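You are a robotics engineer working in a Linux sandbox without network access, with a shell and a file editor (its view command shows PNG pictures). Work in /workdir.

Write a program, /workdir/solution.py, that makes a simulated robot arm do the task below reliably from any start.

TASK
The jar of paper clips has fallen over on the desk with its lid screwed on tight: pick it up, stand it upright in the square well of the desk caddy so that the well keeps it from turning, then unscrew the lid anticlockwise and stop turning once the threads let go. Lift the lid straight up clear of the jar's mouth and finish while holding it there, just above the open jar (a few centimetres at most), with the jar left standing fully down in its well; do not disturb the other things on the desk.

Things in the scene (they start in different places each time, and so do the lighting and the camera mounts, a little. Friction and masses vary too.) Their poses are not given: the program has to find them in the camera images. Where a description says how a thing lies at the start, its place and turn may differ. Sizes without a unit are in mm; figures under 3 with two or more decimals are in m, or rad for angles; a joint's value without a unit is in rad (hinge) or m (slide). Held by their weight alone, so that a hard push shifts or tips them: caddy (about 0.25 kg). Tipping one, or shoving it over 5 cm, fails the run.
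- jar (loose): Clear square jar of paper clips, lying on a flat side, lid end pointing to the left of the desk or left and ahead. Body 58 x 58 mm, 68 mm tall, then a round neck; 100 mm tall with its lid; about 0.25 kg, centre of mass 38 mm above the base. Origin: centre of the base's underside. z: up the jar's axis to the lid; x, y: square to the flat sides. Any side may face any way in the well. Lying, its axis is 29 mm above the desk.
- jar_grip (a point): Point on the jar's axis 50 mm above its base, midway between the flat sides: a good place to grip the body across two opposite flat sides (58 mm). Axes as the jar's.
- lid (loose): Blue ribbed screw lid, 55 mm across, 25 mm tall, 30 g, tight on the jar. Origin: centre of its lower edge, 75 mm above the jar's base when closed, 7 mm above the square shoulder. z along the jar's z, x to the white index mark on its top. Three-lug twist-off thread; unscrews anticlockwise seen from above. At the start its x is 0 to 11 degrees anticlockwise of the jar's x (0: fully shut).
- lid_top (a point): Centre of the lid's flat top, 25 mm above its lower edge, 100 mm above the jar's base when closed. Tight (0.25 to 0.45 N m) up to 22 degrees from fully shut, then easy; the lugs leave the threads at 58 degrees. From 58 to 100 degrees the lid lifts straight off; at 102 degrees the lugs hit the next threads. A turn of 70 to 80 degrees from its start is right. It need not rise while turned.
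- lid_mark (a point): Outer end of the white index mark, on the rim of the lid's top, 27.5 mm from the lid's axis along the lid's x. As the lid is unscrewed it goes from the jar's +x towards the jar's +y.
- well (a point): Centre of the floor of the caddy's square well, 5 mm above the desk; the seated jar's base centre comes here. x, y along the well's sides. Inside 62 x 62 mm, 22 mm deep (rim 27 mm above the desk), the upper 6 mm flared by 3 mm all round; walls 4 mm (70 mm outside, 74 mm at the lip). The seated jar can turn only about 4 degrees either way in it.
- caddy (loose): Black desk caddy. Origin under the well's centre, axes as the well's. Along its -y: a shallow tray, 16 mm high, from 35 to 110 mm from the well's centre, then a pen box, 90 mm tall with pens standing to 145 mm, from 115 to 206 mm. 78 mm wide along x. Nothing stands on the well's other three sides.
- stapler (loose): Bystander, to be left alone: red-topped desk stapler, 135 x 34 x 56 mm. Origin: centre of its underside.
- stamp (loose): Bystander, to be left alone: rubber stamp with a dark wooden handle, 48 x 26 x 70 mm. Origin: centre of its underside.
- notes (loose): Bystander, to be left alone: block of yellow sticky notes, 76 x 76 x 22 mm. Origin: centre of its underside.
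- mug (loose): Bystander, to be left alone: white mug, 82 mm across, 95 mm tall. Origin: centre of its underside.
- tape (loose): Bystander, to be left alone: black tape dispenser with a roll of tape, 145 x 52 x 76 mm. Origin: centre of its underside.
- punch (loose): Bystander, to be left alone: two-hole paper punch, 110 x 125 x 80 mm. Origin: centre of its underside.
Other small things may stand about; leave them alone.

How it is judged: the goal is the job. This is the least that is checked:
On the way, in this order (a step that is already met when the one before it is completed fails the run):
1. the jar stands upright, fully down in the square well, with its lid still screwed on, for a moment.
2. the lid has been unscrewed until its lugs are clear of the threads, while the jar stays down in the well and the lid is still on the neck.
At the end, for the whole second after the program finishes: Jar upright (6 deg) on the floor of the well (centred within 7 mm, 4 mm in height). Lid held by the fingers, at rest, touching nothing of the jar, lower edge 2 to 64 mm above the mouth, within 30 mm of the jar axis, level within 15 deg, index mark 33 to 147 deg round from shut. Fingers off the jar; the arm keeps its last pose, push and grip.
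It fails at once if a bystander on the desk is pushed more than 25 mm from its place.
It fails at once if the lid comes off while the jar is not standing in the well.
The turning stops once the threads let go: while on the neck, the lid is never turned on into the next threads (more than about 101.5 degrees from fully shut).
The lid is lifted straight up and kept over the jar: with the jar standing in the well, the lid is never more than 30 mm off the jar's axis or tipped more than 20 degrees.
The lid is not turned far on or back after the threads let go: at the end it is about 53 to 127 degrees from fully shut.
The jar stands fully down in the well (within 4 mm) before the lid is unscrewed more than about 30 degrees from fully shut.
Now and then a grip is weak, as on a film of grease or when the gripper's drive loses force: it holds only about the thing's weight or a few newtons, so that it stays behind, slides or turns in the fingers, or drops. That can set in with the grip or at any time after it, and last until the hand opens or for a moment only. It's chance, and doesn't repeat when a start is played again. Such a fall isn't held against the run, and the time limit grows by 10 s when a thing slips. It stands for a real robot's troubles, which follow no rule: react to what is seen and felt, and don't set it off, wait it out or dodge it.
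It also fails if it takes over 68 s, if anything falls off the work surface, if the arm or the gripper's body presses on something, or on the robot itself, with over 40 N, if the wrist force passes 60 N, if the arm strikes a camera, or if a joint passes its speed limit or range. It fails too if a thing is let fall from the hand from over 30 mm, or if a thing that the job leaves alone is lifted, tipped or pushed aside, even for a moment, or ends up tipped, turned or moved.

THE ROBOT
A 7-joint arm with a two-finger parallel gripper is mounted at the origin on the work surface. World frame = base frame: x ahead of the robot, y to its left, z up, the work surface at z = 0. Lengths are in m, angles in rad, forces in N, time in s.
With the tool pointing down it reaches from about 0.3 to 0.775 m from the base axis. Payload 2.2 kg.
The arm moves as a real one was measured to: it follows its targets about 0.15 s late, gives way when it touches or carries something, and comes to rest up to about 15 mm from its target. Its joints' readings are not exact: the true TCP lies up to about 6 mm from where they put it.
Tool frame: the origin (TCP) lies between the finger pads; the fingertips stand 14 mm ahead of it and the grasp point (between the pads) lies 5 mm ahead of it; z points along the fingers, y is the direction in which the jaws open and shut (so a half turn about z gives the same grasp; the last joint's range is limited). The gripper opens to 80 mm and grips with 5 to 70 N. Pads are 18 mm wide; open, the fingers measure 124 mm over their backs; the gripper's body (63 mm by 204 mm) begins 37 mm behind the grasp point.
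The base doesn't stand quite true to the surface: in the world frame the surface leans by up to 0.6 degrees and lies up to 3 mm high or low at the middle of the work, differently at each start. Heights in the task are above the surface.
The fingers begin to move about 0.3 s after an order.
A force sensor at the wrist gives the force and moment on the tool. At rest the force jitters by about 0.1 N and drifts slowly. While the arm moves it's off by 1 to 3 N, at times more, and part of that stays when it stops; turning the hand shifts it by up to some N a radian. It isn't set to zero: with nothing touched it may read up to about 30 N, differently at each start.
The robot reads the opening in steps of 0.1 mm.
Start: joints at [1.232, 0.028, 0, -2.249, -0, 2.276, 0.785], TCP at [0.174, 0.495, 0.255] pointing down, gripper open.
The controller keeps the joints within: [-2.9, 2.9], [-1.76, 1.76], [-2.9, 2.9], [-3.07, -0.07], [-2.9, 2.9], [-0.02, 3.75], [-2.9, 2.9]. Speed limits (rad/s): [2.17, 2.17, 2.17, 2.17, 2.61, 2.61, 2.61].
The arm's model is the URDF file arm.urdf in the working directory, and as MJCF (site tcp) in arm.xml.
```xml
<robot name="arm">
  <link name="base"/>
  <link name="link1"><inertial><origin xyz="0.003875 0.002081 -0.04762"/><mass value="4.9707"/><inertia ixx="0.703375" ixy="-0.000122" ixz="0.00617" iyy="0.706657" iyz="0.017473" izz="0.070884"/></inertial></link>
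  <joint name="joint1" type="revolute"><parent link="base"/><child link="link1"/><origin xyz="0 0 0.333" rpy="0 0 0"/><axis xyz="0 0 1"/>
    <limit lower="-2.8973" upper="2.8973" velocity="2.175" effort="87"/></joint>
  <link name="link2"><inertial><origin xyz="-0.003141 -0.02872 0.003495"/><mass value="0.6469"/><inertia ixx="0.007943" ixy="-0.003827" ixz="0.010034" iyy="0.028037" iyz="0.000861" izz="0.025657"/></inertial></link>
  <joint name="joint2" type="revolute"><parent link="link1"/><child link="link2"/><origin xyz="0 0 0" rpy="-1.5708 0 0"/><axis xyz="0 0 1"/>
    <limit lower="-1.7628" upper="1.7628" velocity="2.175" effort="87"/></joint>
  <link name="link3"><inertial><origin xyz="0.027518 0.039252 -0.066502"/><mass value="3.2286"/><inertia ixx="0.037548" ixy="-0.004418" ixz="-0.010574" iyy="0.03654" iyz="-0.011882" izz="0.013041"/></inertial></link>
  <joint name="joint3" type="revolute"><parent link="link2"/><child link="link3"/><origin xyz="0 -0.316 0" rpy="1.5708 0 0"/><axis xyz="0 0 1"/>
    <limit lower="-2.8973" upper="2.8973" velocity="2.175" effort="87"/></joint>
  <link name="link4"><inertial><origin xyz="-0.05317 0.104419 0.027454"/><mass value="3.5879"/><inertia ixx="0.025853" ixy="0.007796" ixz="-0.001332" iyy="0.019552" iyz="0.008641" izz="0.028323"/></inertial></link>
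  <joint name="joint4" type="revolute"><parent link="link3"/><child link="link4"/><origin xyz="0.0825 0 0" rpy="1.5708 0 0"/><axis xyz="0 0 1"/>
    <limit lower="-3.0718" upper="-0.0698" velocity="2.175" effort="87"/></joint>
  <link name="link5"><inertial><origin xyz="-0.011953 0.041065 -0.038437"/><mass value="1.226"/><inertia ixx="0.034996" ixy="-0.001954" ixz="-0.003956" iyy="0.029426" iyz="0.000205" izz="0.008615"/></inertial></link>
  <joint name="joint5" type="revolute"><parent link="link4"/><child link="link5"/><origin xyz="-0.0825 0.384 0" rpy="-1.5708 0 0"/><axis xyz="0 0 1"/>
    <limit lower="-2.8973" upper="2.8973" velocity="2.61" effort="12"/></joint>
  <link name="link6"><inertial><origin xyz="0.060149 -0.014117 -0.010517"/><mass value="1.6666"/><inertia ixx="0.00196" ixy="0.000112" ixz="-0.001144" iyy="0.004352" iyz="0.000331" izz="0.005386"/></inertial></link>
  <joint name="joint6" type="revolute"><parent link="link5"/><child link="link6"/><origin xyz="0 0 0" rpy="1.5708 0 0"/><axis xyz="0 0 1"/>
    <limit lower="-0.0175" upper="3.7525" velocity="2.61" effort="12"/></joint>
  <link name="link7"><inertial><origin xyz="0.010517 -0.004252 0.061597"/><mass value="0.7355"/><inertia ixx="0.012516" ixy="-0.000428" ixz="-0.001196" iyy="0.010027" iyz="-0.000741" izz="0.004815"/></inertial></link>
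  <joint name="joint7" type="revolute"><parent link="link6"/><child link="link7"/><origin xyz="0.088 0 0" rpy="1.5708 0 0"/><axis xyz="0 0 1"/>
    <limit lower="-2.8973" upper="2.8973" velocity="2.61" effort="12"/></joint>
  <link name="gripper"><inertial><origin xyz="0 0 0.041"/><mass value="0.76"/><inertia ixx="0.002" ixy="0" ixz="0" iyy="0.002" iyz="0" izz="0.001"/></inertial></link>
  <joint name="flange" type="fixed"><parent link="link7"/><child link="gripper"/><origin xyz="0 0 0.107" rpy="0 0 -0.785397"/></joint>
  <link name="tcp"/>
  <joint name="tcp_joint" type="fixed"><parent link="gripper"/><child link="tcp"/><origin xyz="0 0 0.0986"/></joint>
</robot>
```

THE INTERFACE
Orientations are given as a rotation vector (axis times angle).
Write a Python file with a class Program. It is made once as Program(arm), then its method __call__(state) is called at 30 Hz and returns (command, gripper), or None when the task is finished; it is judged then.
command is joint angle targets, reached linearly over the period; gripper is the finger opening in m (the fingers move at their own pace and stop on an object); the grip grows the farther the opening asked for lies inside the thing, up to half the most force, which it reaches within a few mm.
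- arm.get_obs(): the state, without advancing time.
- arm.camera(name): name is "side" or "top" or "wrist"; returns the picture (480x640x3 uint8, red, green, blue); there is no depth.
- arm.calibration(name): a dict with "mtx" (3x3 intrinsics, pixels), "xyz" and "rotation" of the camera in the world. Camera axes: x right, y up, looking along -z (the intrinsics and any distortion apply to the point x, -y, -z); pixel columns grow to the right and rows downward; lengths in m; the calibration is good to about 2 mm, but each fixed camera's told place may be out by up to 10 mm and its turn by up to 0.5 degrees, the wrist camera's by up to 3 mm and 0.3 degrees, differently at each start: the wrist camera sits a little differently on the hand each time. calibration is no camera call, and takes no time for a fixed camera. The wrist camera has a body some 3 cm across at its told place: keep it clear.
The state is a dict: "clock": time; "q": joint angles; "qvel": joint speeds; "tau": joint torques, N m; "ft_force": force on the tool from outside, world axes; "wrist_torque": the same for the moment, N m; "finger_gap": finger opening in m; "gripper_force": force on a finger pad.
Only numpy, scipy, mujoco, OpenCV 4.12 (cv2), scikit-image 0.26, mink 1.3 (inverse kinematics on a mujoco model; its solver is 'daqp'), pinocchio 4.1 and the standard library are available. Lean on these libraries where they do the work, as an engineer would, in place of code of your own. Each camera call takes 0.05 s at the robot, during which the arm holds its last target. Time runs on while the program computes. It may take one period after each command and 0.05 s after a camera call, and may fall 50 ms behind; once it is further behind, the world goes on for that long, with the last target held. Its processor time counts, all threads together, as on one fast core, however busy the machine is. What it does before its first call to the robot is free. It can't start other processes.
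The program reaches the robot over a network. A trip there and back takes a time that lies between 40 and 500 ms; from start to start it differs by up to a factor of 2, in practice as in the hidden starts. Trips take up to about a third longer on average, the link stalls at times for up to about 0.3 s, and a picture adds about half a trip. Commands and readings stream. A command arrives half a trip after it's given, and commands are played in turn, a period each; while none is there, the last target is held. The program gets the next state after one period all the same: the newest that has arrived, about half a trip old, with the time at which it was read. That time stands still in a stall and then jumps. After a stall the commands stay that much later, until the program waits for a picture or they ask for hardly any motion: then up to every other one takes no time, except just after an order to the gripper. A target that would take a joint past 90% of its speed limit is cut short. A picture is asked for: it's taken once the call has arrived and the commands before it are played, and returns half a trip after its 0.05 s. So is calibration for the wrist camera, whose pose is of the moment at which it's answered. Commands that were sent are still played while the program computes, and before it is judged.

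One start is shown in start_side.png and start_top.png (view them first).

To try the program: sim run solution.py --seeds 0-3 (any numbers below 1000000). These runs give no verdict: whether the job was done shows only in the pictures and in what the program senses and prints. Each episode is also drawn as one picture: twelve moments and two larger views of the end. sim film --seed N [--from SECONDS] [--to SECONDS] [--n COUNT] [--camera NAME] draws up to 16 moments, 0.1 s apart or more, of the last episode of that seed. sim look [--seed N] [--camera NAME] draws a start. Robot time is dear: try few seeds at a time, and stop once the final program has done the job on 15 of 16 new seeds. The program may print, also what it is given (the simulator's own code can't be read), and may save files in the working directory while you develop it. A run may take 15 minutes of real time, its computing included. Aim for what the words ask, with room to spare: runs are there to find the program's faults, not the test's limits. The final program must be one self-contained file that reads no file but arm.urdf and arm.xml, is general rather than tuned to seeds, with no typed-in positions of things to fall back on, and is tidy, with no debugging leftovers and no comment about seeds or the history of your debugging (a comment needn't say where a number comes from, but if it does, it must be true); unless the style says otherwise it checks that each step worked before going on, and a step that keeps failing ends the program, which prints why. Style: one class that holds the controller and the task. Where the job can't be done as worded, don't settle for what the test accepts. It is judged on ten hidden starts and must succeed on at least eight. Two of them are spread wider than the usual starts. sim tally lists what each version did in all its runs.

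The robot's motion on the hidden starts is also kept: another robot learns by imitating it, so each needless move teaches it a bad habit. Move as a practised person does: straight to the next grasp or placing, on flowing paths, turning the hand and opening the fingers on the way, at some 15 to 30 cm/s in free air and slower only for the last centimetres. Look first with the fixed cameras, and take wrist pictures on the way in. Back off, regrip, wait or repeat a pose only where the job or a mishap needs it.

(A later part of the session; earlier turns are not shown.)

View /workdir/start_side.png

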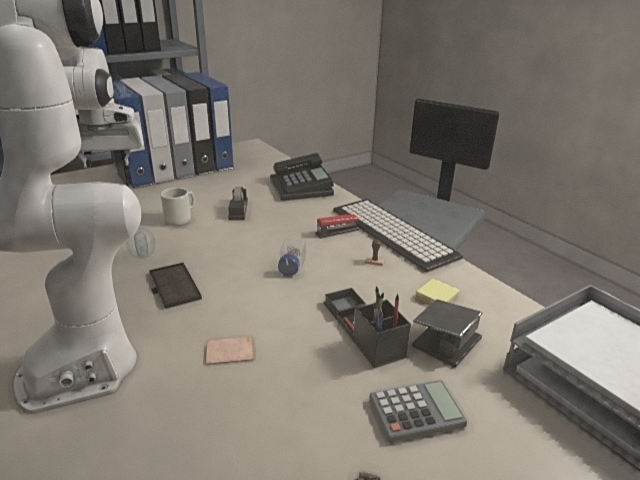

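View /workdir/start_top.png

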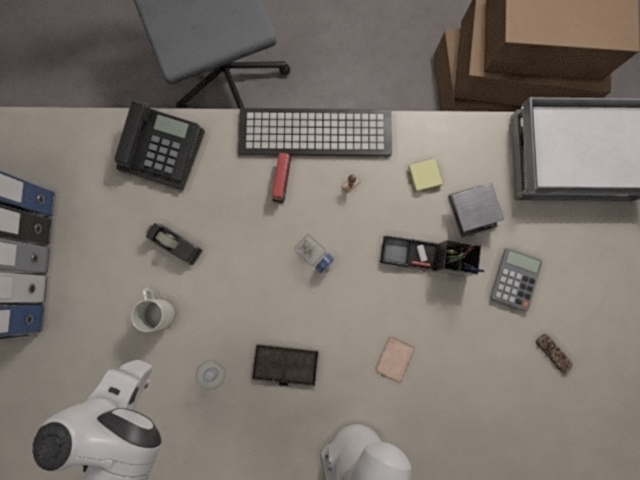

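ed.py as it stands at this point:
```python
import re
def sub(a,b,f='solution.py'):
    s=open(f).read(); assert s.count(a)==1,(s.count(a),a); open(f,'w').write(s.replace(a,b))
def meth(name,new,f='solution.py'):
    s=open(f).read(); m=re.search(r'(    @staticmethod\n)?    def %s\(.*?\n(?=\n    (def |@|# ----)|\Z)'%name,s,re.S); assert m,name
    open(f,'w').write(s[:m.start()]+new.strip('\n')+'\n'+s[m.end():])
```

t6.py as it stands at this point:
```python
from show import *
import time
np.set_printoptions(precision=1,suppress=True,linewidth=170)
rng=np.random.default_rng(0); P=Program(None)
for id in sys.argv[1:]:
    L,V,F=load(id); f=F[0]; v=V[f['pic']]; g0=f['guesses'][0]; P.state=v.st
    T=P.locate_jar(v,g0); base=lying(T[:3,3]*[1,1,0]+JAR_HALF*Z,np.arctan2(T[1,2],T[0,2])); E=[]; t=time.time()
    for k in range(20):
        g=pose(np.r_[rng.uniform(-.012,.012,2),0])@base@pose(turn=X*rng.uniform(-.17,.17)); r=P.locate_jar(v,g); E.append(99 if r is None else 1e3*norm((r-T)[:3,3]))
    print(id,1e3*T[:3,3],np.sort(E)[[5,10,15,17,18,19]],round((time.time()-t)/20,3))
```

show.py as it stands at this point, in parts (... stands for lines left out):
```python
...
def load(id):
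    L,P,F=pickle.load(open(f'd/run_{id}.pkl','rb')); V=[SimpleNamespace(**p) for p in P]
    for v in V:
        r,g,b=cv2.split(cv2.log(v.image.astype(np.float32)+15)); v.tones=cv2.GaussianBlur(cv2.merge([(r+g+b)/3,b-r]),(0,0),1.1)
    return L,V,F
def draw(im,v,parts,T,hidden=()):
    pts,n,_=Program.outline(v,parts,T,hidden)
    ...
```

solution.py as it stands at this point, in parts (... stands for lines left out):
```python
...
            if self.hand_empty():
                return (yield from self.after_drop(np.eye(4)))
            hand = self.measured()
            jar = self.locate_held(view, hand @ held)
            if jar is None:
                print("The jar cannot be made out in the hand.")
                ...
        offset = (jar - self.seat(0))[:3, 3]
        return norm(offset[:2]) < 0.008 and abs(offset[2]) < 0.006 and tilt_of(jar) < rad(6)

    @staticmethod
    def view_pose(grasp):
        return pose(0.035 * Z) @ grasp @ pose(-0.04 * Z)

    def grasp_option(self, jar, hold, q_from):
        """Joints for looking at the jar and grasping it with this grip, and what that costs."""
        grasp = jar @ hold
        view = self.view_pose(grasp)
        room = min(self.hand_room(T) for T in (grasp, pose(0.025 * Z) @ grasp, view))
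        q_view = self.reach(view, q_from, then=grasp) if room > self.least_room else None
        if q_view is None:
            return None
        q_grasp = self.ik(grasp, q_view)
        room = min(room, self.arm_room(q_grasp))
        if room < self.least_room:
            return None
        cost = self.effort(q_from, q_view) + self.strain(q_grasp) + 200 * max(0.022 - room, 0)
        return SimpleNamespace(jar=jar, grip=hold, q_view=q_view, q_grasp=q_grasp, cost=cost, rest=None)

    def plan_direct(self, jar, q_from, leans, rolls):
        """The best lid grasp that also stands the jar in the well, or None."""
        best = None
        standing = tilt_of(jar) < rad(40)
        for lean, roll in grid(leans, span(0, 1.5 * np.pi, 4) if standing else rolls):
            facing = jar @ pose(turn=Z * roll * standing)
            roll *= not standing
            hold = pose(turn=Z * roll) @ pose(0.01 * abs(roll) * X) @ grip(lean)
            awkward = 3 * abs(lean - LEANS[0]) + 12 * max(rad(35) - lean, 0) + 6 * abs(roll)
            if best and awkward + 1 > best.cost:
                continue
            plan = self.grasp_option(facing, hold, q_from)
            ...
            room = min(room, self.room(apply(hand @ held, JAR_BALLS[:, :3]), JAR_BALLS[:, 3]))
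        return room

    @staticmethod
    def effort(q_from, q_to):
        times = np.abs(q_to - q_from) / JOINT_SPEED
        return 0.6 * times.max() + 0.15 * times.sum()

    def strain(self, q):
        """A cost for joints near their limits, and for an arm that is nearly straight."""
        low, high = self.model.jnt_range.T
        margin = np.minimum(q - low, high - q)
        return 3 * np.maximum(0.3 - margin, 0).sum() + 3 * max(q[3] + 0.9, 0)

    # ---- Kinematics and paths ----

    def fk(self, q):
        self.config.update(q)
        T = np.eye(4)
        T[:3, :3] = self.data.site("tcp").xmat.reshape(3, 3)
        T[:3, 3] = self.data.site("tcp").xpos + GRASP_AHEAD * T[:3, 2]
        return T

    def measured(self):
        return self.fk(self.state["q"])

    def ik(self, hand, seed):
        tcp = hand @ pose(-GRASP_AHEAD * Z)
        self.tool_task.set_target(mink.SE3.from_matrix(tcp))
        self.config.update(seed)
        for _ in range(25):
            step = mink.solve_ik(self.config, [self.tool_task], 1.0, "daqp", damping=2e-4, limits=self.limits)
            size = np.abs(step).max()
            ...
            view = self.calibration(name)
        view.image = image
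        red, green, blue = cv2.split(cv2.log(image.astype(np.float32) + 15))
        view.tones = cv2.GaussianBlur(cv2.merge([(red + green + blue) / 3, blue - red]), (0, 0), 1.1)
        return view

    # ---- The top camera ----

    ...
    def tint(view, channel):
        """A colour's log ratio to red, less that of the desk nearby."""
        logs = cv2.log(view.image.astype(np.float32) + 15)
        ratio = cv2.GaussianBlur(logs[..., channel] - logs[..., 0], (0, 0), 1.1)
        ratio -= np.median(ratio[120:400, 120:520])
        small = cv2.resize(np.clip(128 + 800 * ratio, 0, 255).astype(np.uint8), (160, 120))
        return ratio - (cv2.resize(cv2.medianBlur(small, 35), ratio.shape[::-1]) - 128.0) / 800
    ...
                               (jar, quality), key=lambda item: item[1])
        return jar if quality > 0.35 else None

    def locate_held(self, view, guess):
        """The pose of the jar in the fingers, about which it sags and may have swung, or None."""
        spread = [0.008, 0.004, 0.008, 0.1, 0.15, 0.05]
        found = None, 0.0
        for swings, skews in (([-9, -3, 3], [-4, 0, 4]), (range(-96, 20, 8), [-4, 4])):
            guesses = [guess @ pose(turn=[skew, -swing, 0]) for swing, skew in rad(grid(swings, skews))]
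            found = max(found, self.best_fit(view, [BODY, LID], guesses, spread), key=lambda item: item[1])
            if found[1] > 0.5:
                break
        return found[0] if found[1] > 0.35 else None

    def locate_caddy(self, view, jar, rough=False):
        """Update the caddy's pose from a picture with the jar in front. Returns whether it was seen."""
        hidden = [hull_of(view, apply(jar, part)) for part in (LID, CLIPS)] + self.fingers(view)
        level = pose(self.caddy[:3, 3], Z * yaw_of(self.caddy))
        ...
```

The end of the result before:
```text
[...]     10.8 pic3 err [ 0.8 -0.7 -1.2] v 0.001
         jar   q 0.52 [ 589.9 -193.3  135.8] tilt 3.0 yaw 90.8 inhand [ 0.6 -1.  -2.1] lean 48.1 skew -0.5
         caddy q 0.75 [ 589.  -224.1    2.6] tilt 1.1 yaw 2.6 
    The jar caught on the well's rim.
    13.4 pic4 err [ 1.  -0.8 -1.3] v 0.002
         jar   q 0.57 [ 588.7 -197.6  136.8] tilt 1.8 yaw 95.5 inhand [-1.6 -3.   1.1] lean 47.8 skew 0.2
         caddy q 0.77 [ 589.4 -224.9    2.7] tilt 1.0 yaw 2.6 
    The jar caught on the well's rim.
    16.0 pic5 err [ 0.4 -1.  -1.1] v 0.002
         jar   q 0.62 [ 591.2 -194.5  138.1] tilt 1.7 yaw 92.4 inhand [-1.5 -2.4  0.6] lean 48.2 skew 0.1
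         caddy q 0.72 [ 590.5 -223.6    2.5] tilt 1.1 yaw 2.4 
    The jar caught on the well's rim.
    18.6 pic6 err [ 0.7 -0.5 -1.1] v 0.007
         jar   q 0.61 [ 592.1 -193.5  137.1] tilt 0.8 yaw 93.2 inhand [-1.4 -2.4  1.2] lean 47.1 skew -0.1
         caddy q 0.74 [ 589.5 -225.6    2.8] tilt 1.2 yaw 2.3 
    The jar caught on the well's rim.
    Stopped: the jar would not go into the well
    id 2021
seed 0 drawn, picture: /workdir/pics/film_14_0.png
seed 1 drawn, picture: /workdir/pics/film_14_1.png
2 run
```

```bash
cd /workdir; python show.py 2021
```

View /workdir/m.png

View /workdir/m2.png

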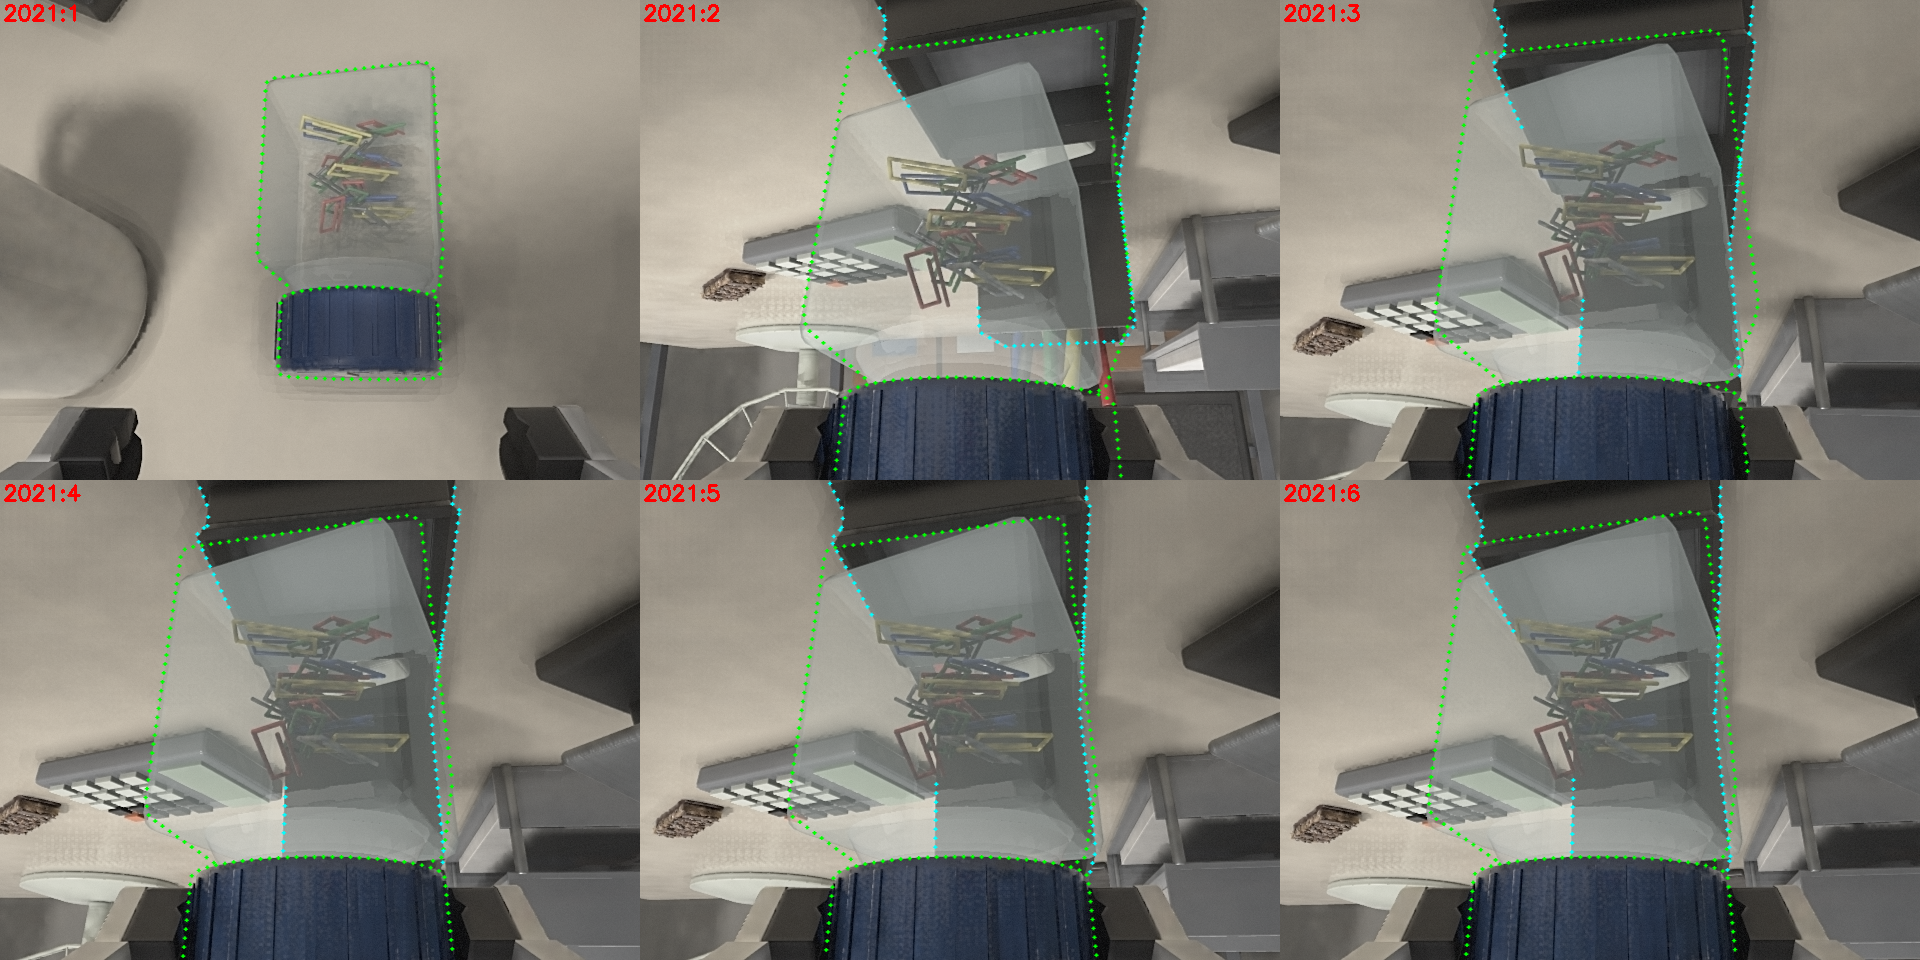

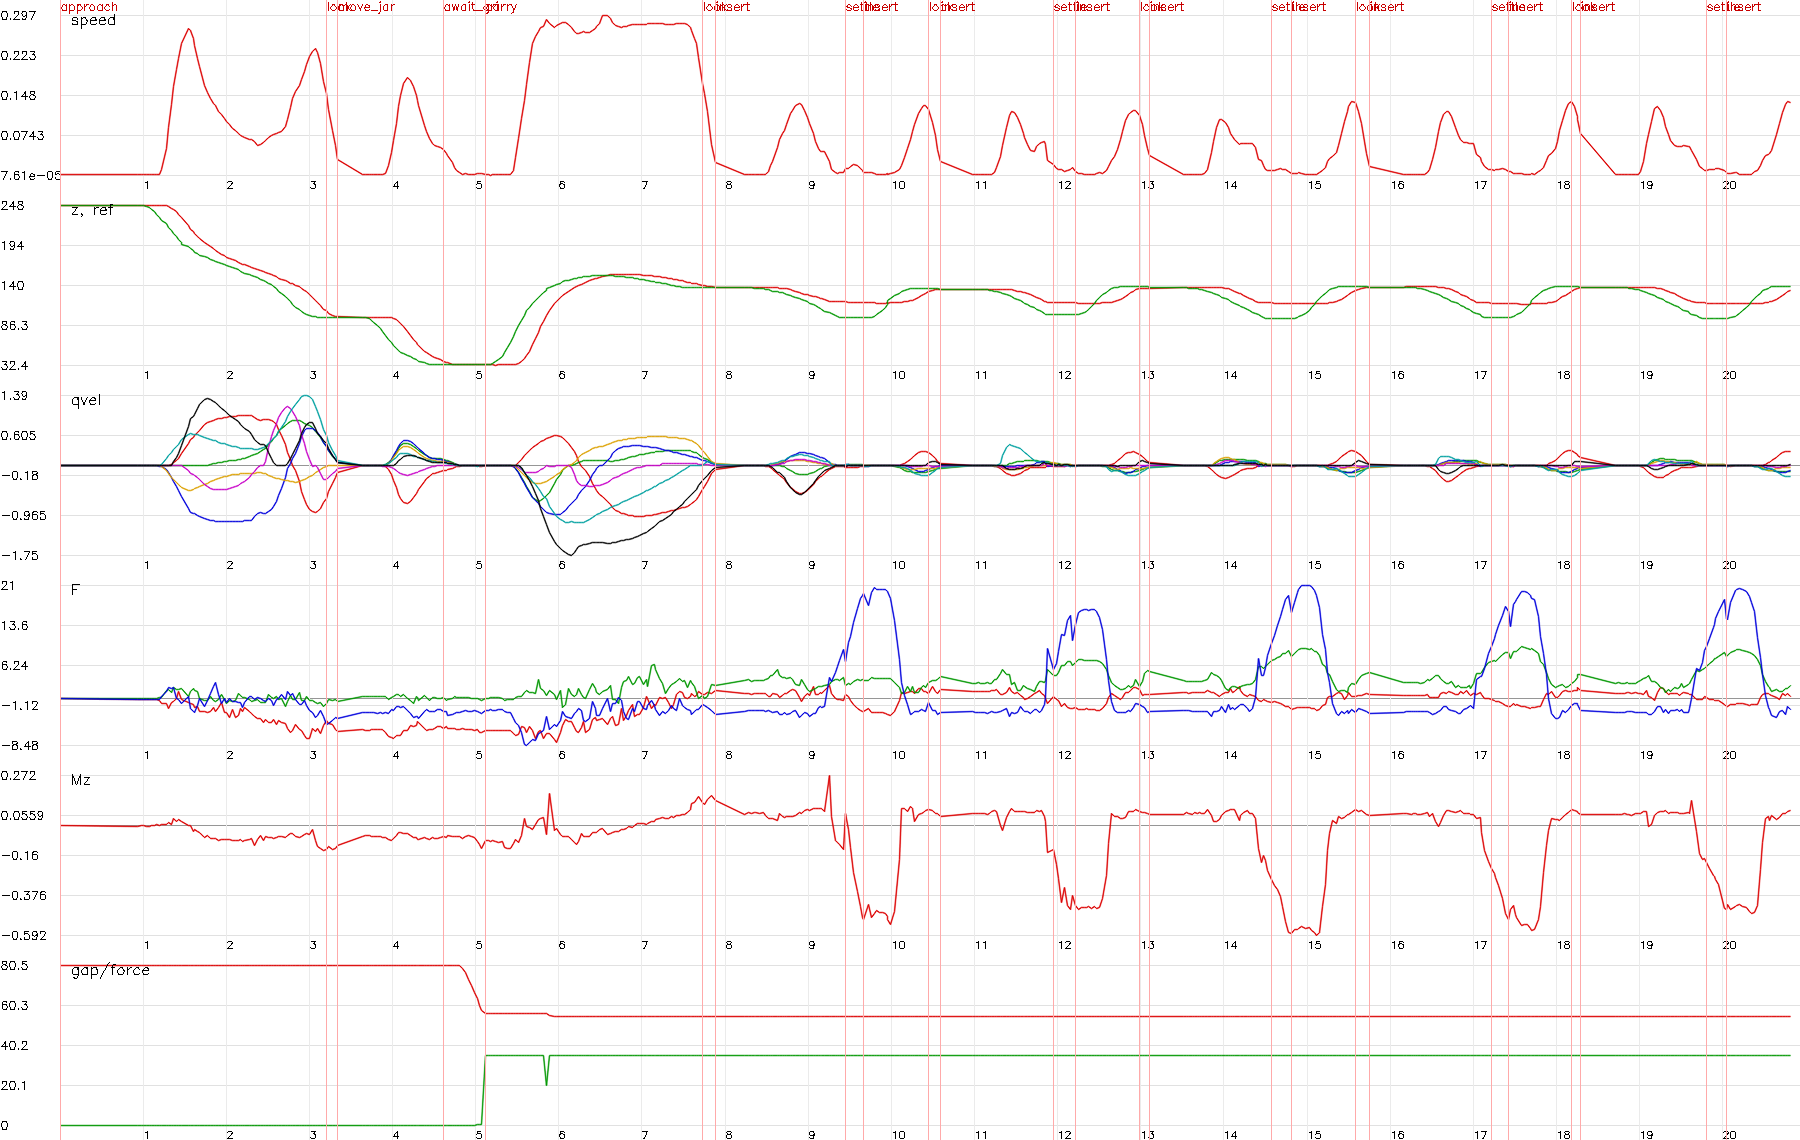

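```bash
cd /workdir; cat > t7.py <<'E'
from show import *
np.set_printoptions(precision=2,suppress=True,linewidth=170)
for id in (6333,4485,10491,3102,12425,6961):
    L,V,F=load(id)
    for f in F:
        if f['caddy'] or f['n']!=2: continue
        v=V[f['pic']]; pts,n,part=Program.outline(v,[BODY,LID],f['T'],()); px=project(v,pts); 
        off,s=Program.find_edges(v,px,n,3,part); px=px+off[:,None]*n; m=(part==0)&(s>.5)&(np.abs(off)<1.5)
        ref=np.percentile(v.tones[::4,::4,0],80)
        i,o=[np.stack([sample(v.tones[...,c],px[m]+k*n[m]) for c in (0,1)],1) for k in (-3,3)]
        print(id,f['pic'],m.sum(),(part==0).sum(),'out-in',np.percentile(o[:,0]-i[:,0],[2,25,50,75,90,98]),'in-ref',np.percentile(i[:,0]-ref,[0,3,10,50]),'chroma in',np.percentile(i[:,1],[2,50,98]),'d',np.percentile(o[:,1]-i[:,1],[5,50,95]),'dark',np.percentile(v.tones[...,0]-ref,[3]))
E
python t7.py
```

```text
6333 1 38 63 out-in [-0.08  0.06  0.09  0.11  0.12  0.15] in-ref [-0.22 -0.19 -0.14 -0.09] chroma in [-0.09 -0.07 -0.06] d [-0.06 -0.04 -0.03] dark [-0.96]
6333 2 84 112 out-in [-1.06 -0.16 -0.1  -0.03  0.13  0.13] in-ref [-0.37 -0.36 -0.33 -0.15] chroma in [-0.07 -0.02  0.02] d [-0.07 -0.05 -0.01] dark [-1.31]
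6333 3 39 48 out-in [-1.06 -0.66 -0.32  0.3   0.38  0.51] in-ref [-1.08 -1.06 -1.   -0.36] chroma in [-0.02  0.01  0.05] d [-0.11 -0.03 -0.01] dark [-0.95]
4485 1 73 73 out-in [0.02 0.13 0.16 0.19 0.23 0.32] in-ref [-0.38 -0.36 -0.3  -0.15] chroma in [-0.07 -0.07 -0.05] d [-0.05 -0.04 -0.02] dark [-1.24]
4485 2 63 65 out-in [0.05 0.14 0.18 0.21 0.26 0.32] in-ref [-0.37 -0.36 -0.3  -0.14] chroma in [-0.08 -0.06 -0.05] d [-0.05 -0.03 -0.02] dark [-1.14]
4485 3 106 108 out-in [-0.86 -0.6  -0.03  0.09  0.14  0.15] in-ref [-0.41 -0.39 -0.37 -0.19] chroma in [-0.08 -0.04  0.01] d [-0.1  -0.06 -0.04] dark [-1.4]
4485 4 43 47 out-in [-0.91 -0.61 -0.47 -0.22 -0.19 -0.06] in-ref [-0.75 -0.5  -0.47 -0.41] chroma in [-0.01  0.01  0.03] d [-0.15 -0.05 -0.02] dark [-1.1]
10491 1 69 76 out-in [-0.12  0.02  0.06  0.16  0.21  0.24] in-ref [-0.32 -0.25 -0.23 -0.14] chroma in [-0.08 -0.06 -0.04] d [-0.07 -0.05 -0.04] dark [-1.3]
10491 2 117 134 out-in [-1.62 -0.81 -0.18  0.11  0.14  0.24] in-ref [-0.91 -0.5  -0.43 -0.36] chroma in [-0.09 -0.01  0.02] d [-0.1  -0.02  0.02] dark [-1.47]
10491 3 42 49 out-in [-1.08 -0.89 -0.64 -0.43  0.01  0.35] in-ref [-0.97 -0.95 -0.91 -0.57] chroma in [-0.05 -0.01  0.02] d [-0.08 -0.04 -0.01] dark [-1.46]
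3102 1 75 91 out-in [-0.15 -0.11  0.05  0.06  0.07  0.11] in-ref [-0.31 -0.23 -0.11 -0.06] chroma in [-0.07 -0.06 -0.05] d [-0.04 -0.03 -0.01] dark [-0.94]
3102 2 83 101 out-in [-0.51 -0.21  0.03  0.15  0.35  0.54] in-ref [-1.53 -0.57 -0.51 -0.27] chroma in [-0.09 -0.03  0.02] d [-0.1  -0.03  0.01] dark [-1.19]
3102 3 48 49 out-in [-0.68 -0.56 -0.39  0.12  0.55  0.68] in-ref [-0.64 -0.63 -0.61 -0.5 ] chroma in [-0.02  0.01  0.02] d [-0.07 -0.04 -0.02] dark [-1.16]
12425 1 73 83 out-in [-0.06 -0.    0.04  0.11  0.12  0.28] in-ref [-0.4  -0.27 -0.21 -0.1 ] chroma in [-0.06 -0.04 -0.02] d [-0.05 -0.04  0.07] dark [-0.84]
12425 2 89 99 out-in [-0.65 -0.13  0.15  0.24  0.26  0.29] in-ref [-0.67 -0.65 -0.58 -0.2 ] chroma in [-0.08 -0.05  0.02] d [-0.09 -0.02  0.01] dark [-1.35]
12425 3 43 49 out-in [-0.55 -0.32 -0.14  0.35  0.46  0.53] in-ref [-1.08 -1.07 -1.03 -0.59] chroma in [-0.01  0.01  0.03] d [-0.08 -0.04 -0.02] dark [-1.19]
6961 1 71 74 out-in [-0.17 -0.    0.06  0.15  0.16  0.17] in-ref [-0.4  -0.33 -0.28 -0.15] chroma in [-0.08 -0.06 -0.01] d [-0.07 -0.05 -0.04] dark [-0.99]
6961 2 122 143 out-in [-1.33 -0.75 -0.1   0.03  0.1   0.11] in-ref [-1.18 -0.32 -0.3  -0.14] chroma in [-0.15 -0.04  0.02] d [-0.1  -0.05 -0.01] dark [-1.2]
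6961 3 42 47 out-in [-0.97 -0.67 -0.55 -0.39 -0.18 -0.08] in-ref [-0.68 -0.45 -0.43 -0.37] chroma in [-0.02  0.02  0.05] d [-0.1  -0.04 -0.01] dark [-0.98]
```

```bash
cd /workdir; python - <<'E'
from ed import *
meth('find_edges','''
    @staticmethod
    def find_edges(view, pixels, normals, width, kinds):
        """Along each outward normal, the offset and strength (0 to 1) of the likeliest edge.

        Kind 0 is clear plastic, which dims what is behind it only a little and is never black;
        1 is the dark blue lid, with nothing blue beyond it; 2 is the black caddy.
        """
        offsets = np.arange(-width - 4, width + 5)
        lines = pixels[:, None] + offsets[:, None] * normals[:, None]
        along = normals[:, None, ::-1] * [-2.5, 2.5]
        profile = sum(cv2.remap(view.tones, (lines + k * along).astype(np.float32), None, cv2.INTER_LINEAR,
                                borderMode=cv2.BORDER_REPLICATE) for k in (-1, 0, 1)) / 3
        lighter, bluer = np.moveaxis(profile[:, 4:-2] - profile[:, 2:-4], 2, 0) / 2
        within, beyond = profile[:, :-6], profile[:, 6:]
        clear = (np.interp(beyond[..., 0] - within[..., 0], [0.25, 0.42], [1, 0.04])
                 * np.interp(within[..., 0] - view.bright, [-0.95, -0.65], [0.1, 1])
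                 * np.interp(beyond[..., 1] - within[..., 1], [-0.03, 0.01], [1, 0.4]))
        likely = np.choose(kinds[:, None], [clear, np.interp(beyond[..., 1], [0.05, 0.2], [1, 0]), 1])
        response = np.choose(kinds[:, None], [np.hypot(lighter, 3 * np.minimum(bluer, 0)) / 0.01,
                                              np.maximum(lighter - 3 * bluer, 0) / 0.08,
                                              np.maximum(lighter, 0) / 0.04])
        before, here, after = response[:, :-2], response[:, 1:-1], response[:, 2:]
        strength = ((here >= before) & (here > after)) * likely[:, 1:-1] * here ** 2 / (1 + here ** 2)
        offsets = offsets[4:-4]
        best = np.arange(len(pixels)), (strength * np.exp(-0.5 * (offsets / width) ** 2)).argmax(1)
        fine = (before - after)[best] / (2 * (before - 2 * here + after)[best] - 1e-9)
        return offsets[best[1]] + np.clip(fine, -0.5, 0.5), strength[best]
''')
sub("""(0, 0), 1.1)
        return view""","""(0, 0), 1.1)
        view.bright = np.percentile(view.tones[::8, ::8, 0], 80)
        return view""")
sub("(0,0),1.1)\n","(0,0),1.1); v.bright=np.percentile(v.tones[::8,::8,0],80)\n",'show.py')
meth('locate_held','''
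    def locate_held(self, view, guess):
        """The pose of the jar in the fingers, where it may have sagged, rolled or swung, or None."""
        spread = [0.005, 0.003, 0.005, 0.08, 0.12, 0.12]
        found = None, 0.0
        for swings, skews in (([-7, 0, 7, 14], [-3, 3]), ([-22, -14, *range(21, 100, 7)], [0])):
            guesses = [guess @ pose(turn=Z * roll) @ pose(turn=[skew, swing, 0])
                       for swing, skew, roll in rad(grid(swings, skews, [-13, 0, 13]))]
            found = max(found, self.best_fit(view, [BODY, LID], guesses, spread), key=lambda item: item[1])
            if found[1] > 0.55:
                break
        return found[0] if found[1] > 0.4 else None
''')
sub("rough[:2]","rough[:3]")
E
cat > t8.py <<'E'
from show import *
import time
np.set_printoptions(precision=1,suppress=True,linewidth=170)
rng=np.random.default_rng(0); P=Program(None); ims=[]; Q=[]
bf=P.best_fit
def spy(*a,**k):
    r=bf(*a,**k); Q.append(r[1]); return r
P.best_fit=spy
for id in sys.argv[1:]:
    L,V,F=load(id)
    seen=set()
    for f in F:
        v=V[f['pic']]
        if f['caddy'] or f['n']!=2 or v.st['finger_gap']>.06 or f['pic'] in seen or len(seen)>1: continue
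        seen.add(f['pic']); P.state=v.st; H=P.fk(v.st['q'])
        Q.clear(); T=P.locate_held(v,f['T']); T=P.locate_held(v,T); q=Q[-1]; E=[]; t=time.time(); W=[]
        for k in range(12):
            g=T@pose(rng.uniform(-.003,.003,3),rad([rng.uniform(-4,4),rng.uniform(-14,5),rng.uniform(-15,15)])); Q.clear(); r=P.locate_held(v,g)
            E.append(99 if r is None else 1e3*norm(apply(r,BODY[:16])-apply(T,BODY[:16]),axis=1).max())
            if E[-1]>3: W.append(round(max(Q),2))
        h=inv(H)@T
        print(id,f['pic'],'q %.2f'%q,1e3*h[:3,3],'lean %.1f skew %.1f roll %.1f'%tuple(np.degrees([np.arcsin(-h[2,2]),h[1,2],np.arctan2(h[1,0],-h[1,1])])),np.sort(E)[[2,5,8,9,10,11]],W,round((time.time()-t)/12,2))
        im=v.image[...,::-1].copy(); draw(im,v,[BODY,LID],T); cv2.putText(im,id,(3,20),0,.7,(0,0,255),2); ims.append(im)
mont(ims,3 if len(ims)<10 else 4,'m.png',1 if len(ims)<10 else .75)
E
python t8.py 6333 4485 10491 3102 12425 6961 2021; python t6.py 6333 4485 10491 3102 12425 6961 2021
```

View /workdir/m.png

```text
6333 2 q 0.68 [ 5.1 -0.5 -8.7] lean 50.0 skew -1.0 roll -1.4 [0.  0.  0.1 0.1 0.1 0.1] [] 0.12
4485 3 q 0.79 [ 0.1 -1.8  2.3] lean 45.6 skew -0.5 roll -0.4 [0. 0. 0. 0. 0. 0.] [] 0.12
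10491 2 q 0.37 [-3.7  0.5  4.9] lean 34.9 skew -0.2 roll -10.8 [0.  0.  0.1 0.1 0.1 0.2] [] 0.31
3102 2 q 0.36 [-4.7 -0.9 -3. ] lean 23.7 skew -1.6 roll -18.8 [1.7 1.8 1.8 1.9 1.9 2. ] [] 0.32
12425 2 q 0.33 [ 2.1 -4.4 -1.2] lean 33.8 skew -2.3 roll 7.4 [0.1 0.4 1.2 2.7 2.9 7.4] [np.float64(0.53)] 0.31
6961 2 q 0.70 [-0.7  1.1 -1. ] lean 39.4 skew -0.2 roll 0.9 [0. 0. 0. 0. 0. 0.] [] 0.13
2021 2 q 0.60 [-7.2 -1.2  5.8] lean 51.7 skew -0.3 roll -22.3 [0.3 0.4 0.4 0.5 0.5 0.5] [] 0.12
2021 3 q 0.68 [-5.2 -1.9  5.4] lean 48.5 skew -0.2 roll -23.3 [0.  0.  0.  0.  0.  0.2] [] 0.12
6333 [468.7 118.9  26.7] [0. 0. 0. 0. 0. 0.] 0.025
4485 [647.4  26.8  32. ] [0.  0.  0.  0.  0.  0.1] 0.027
10491 [590.1 268.8  25.9] [0.  0.  0.  0.  0.  0.1] 0.026
3102 [507.9 349.5  31.4] [0.  0.  0.1 0.1 0.1 0.1] 0.027
12425 [597.2 257.9  27.6] [0.  0.  0.1 0.1 0.1 0.1] 0.026
6961 [417.1 243.4  30. ] [0.  0.  0.  2.2 2.2 2.2] 0.026
2021 [376.2 330.3  30.5] [0.  0.  0.1 0.1 0.1 0.1] 0.026
```

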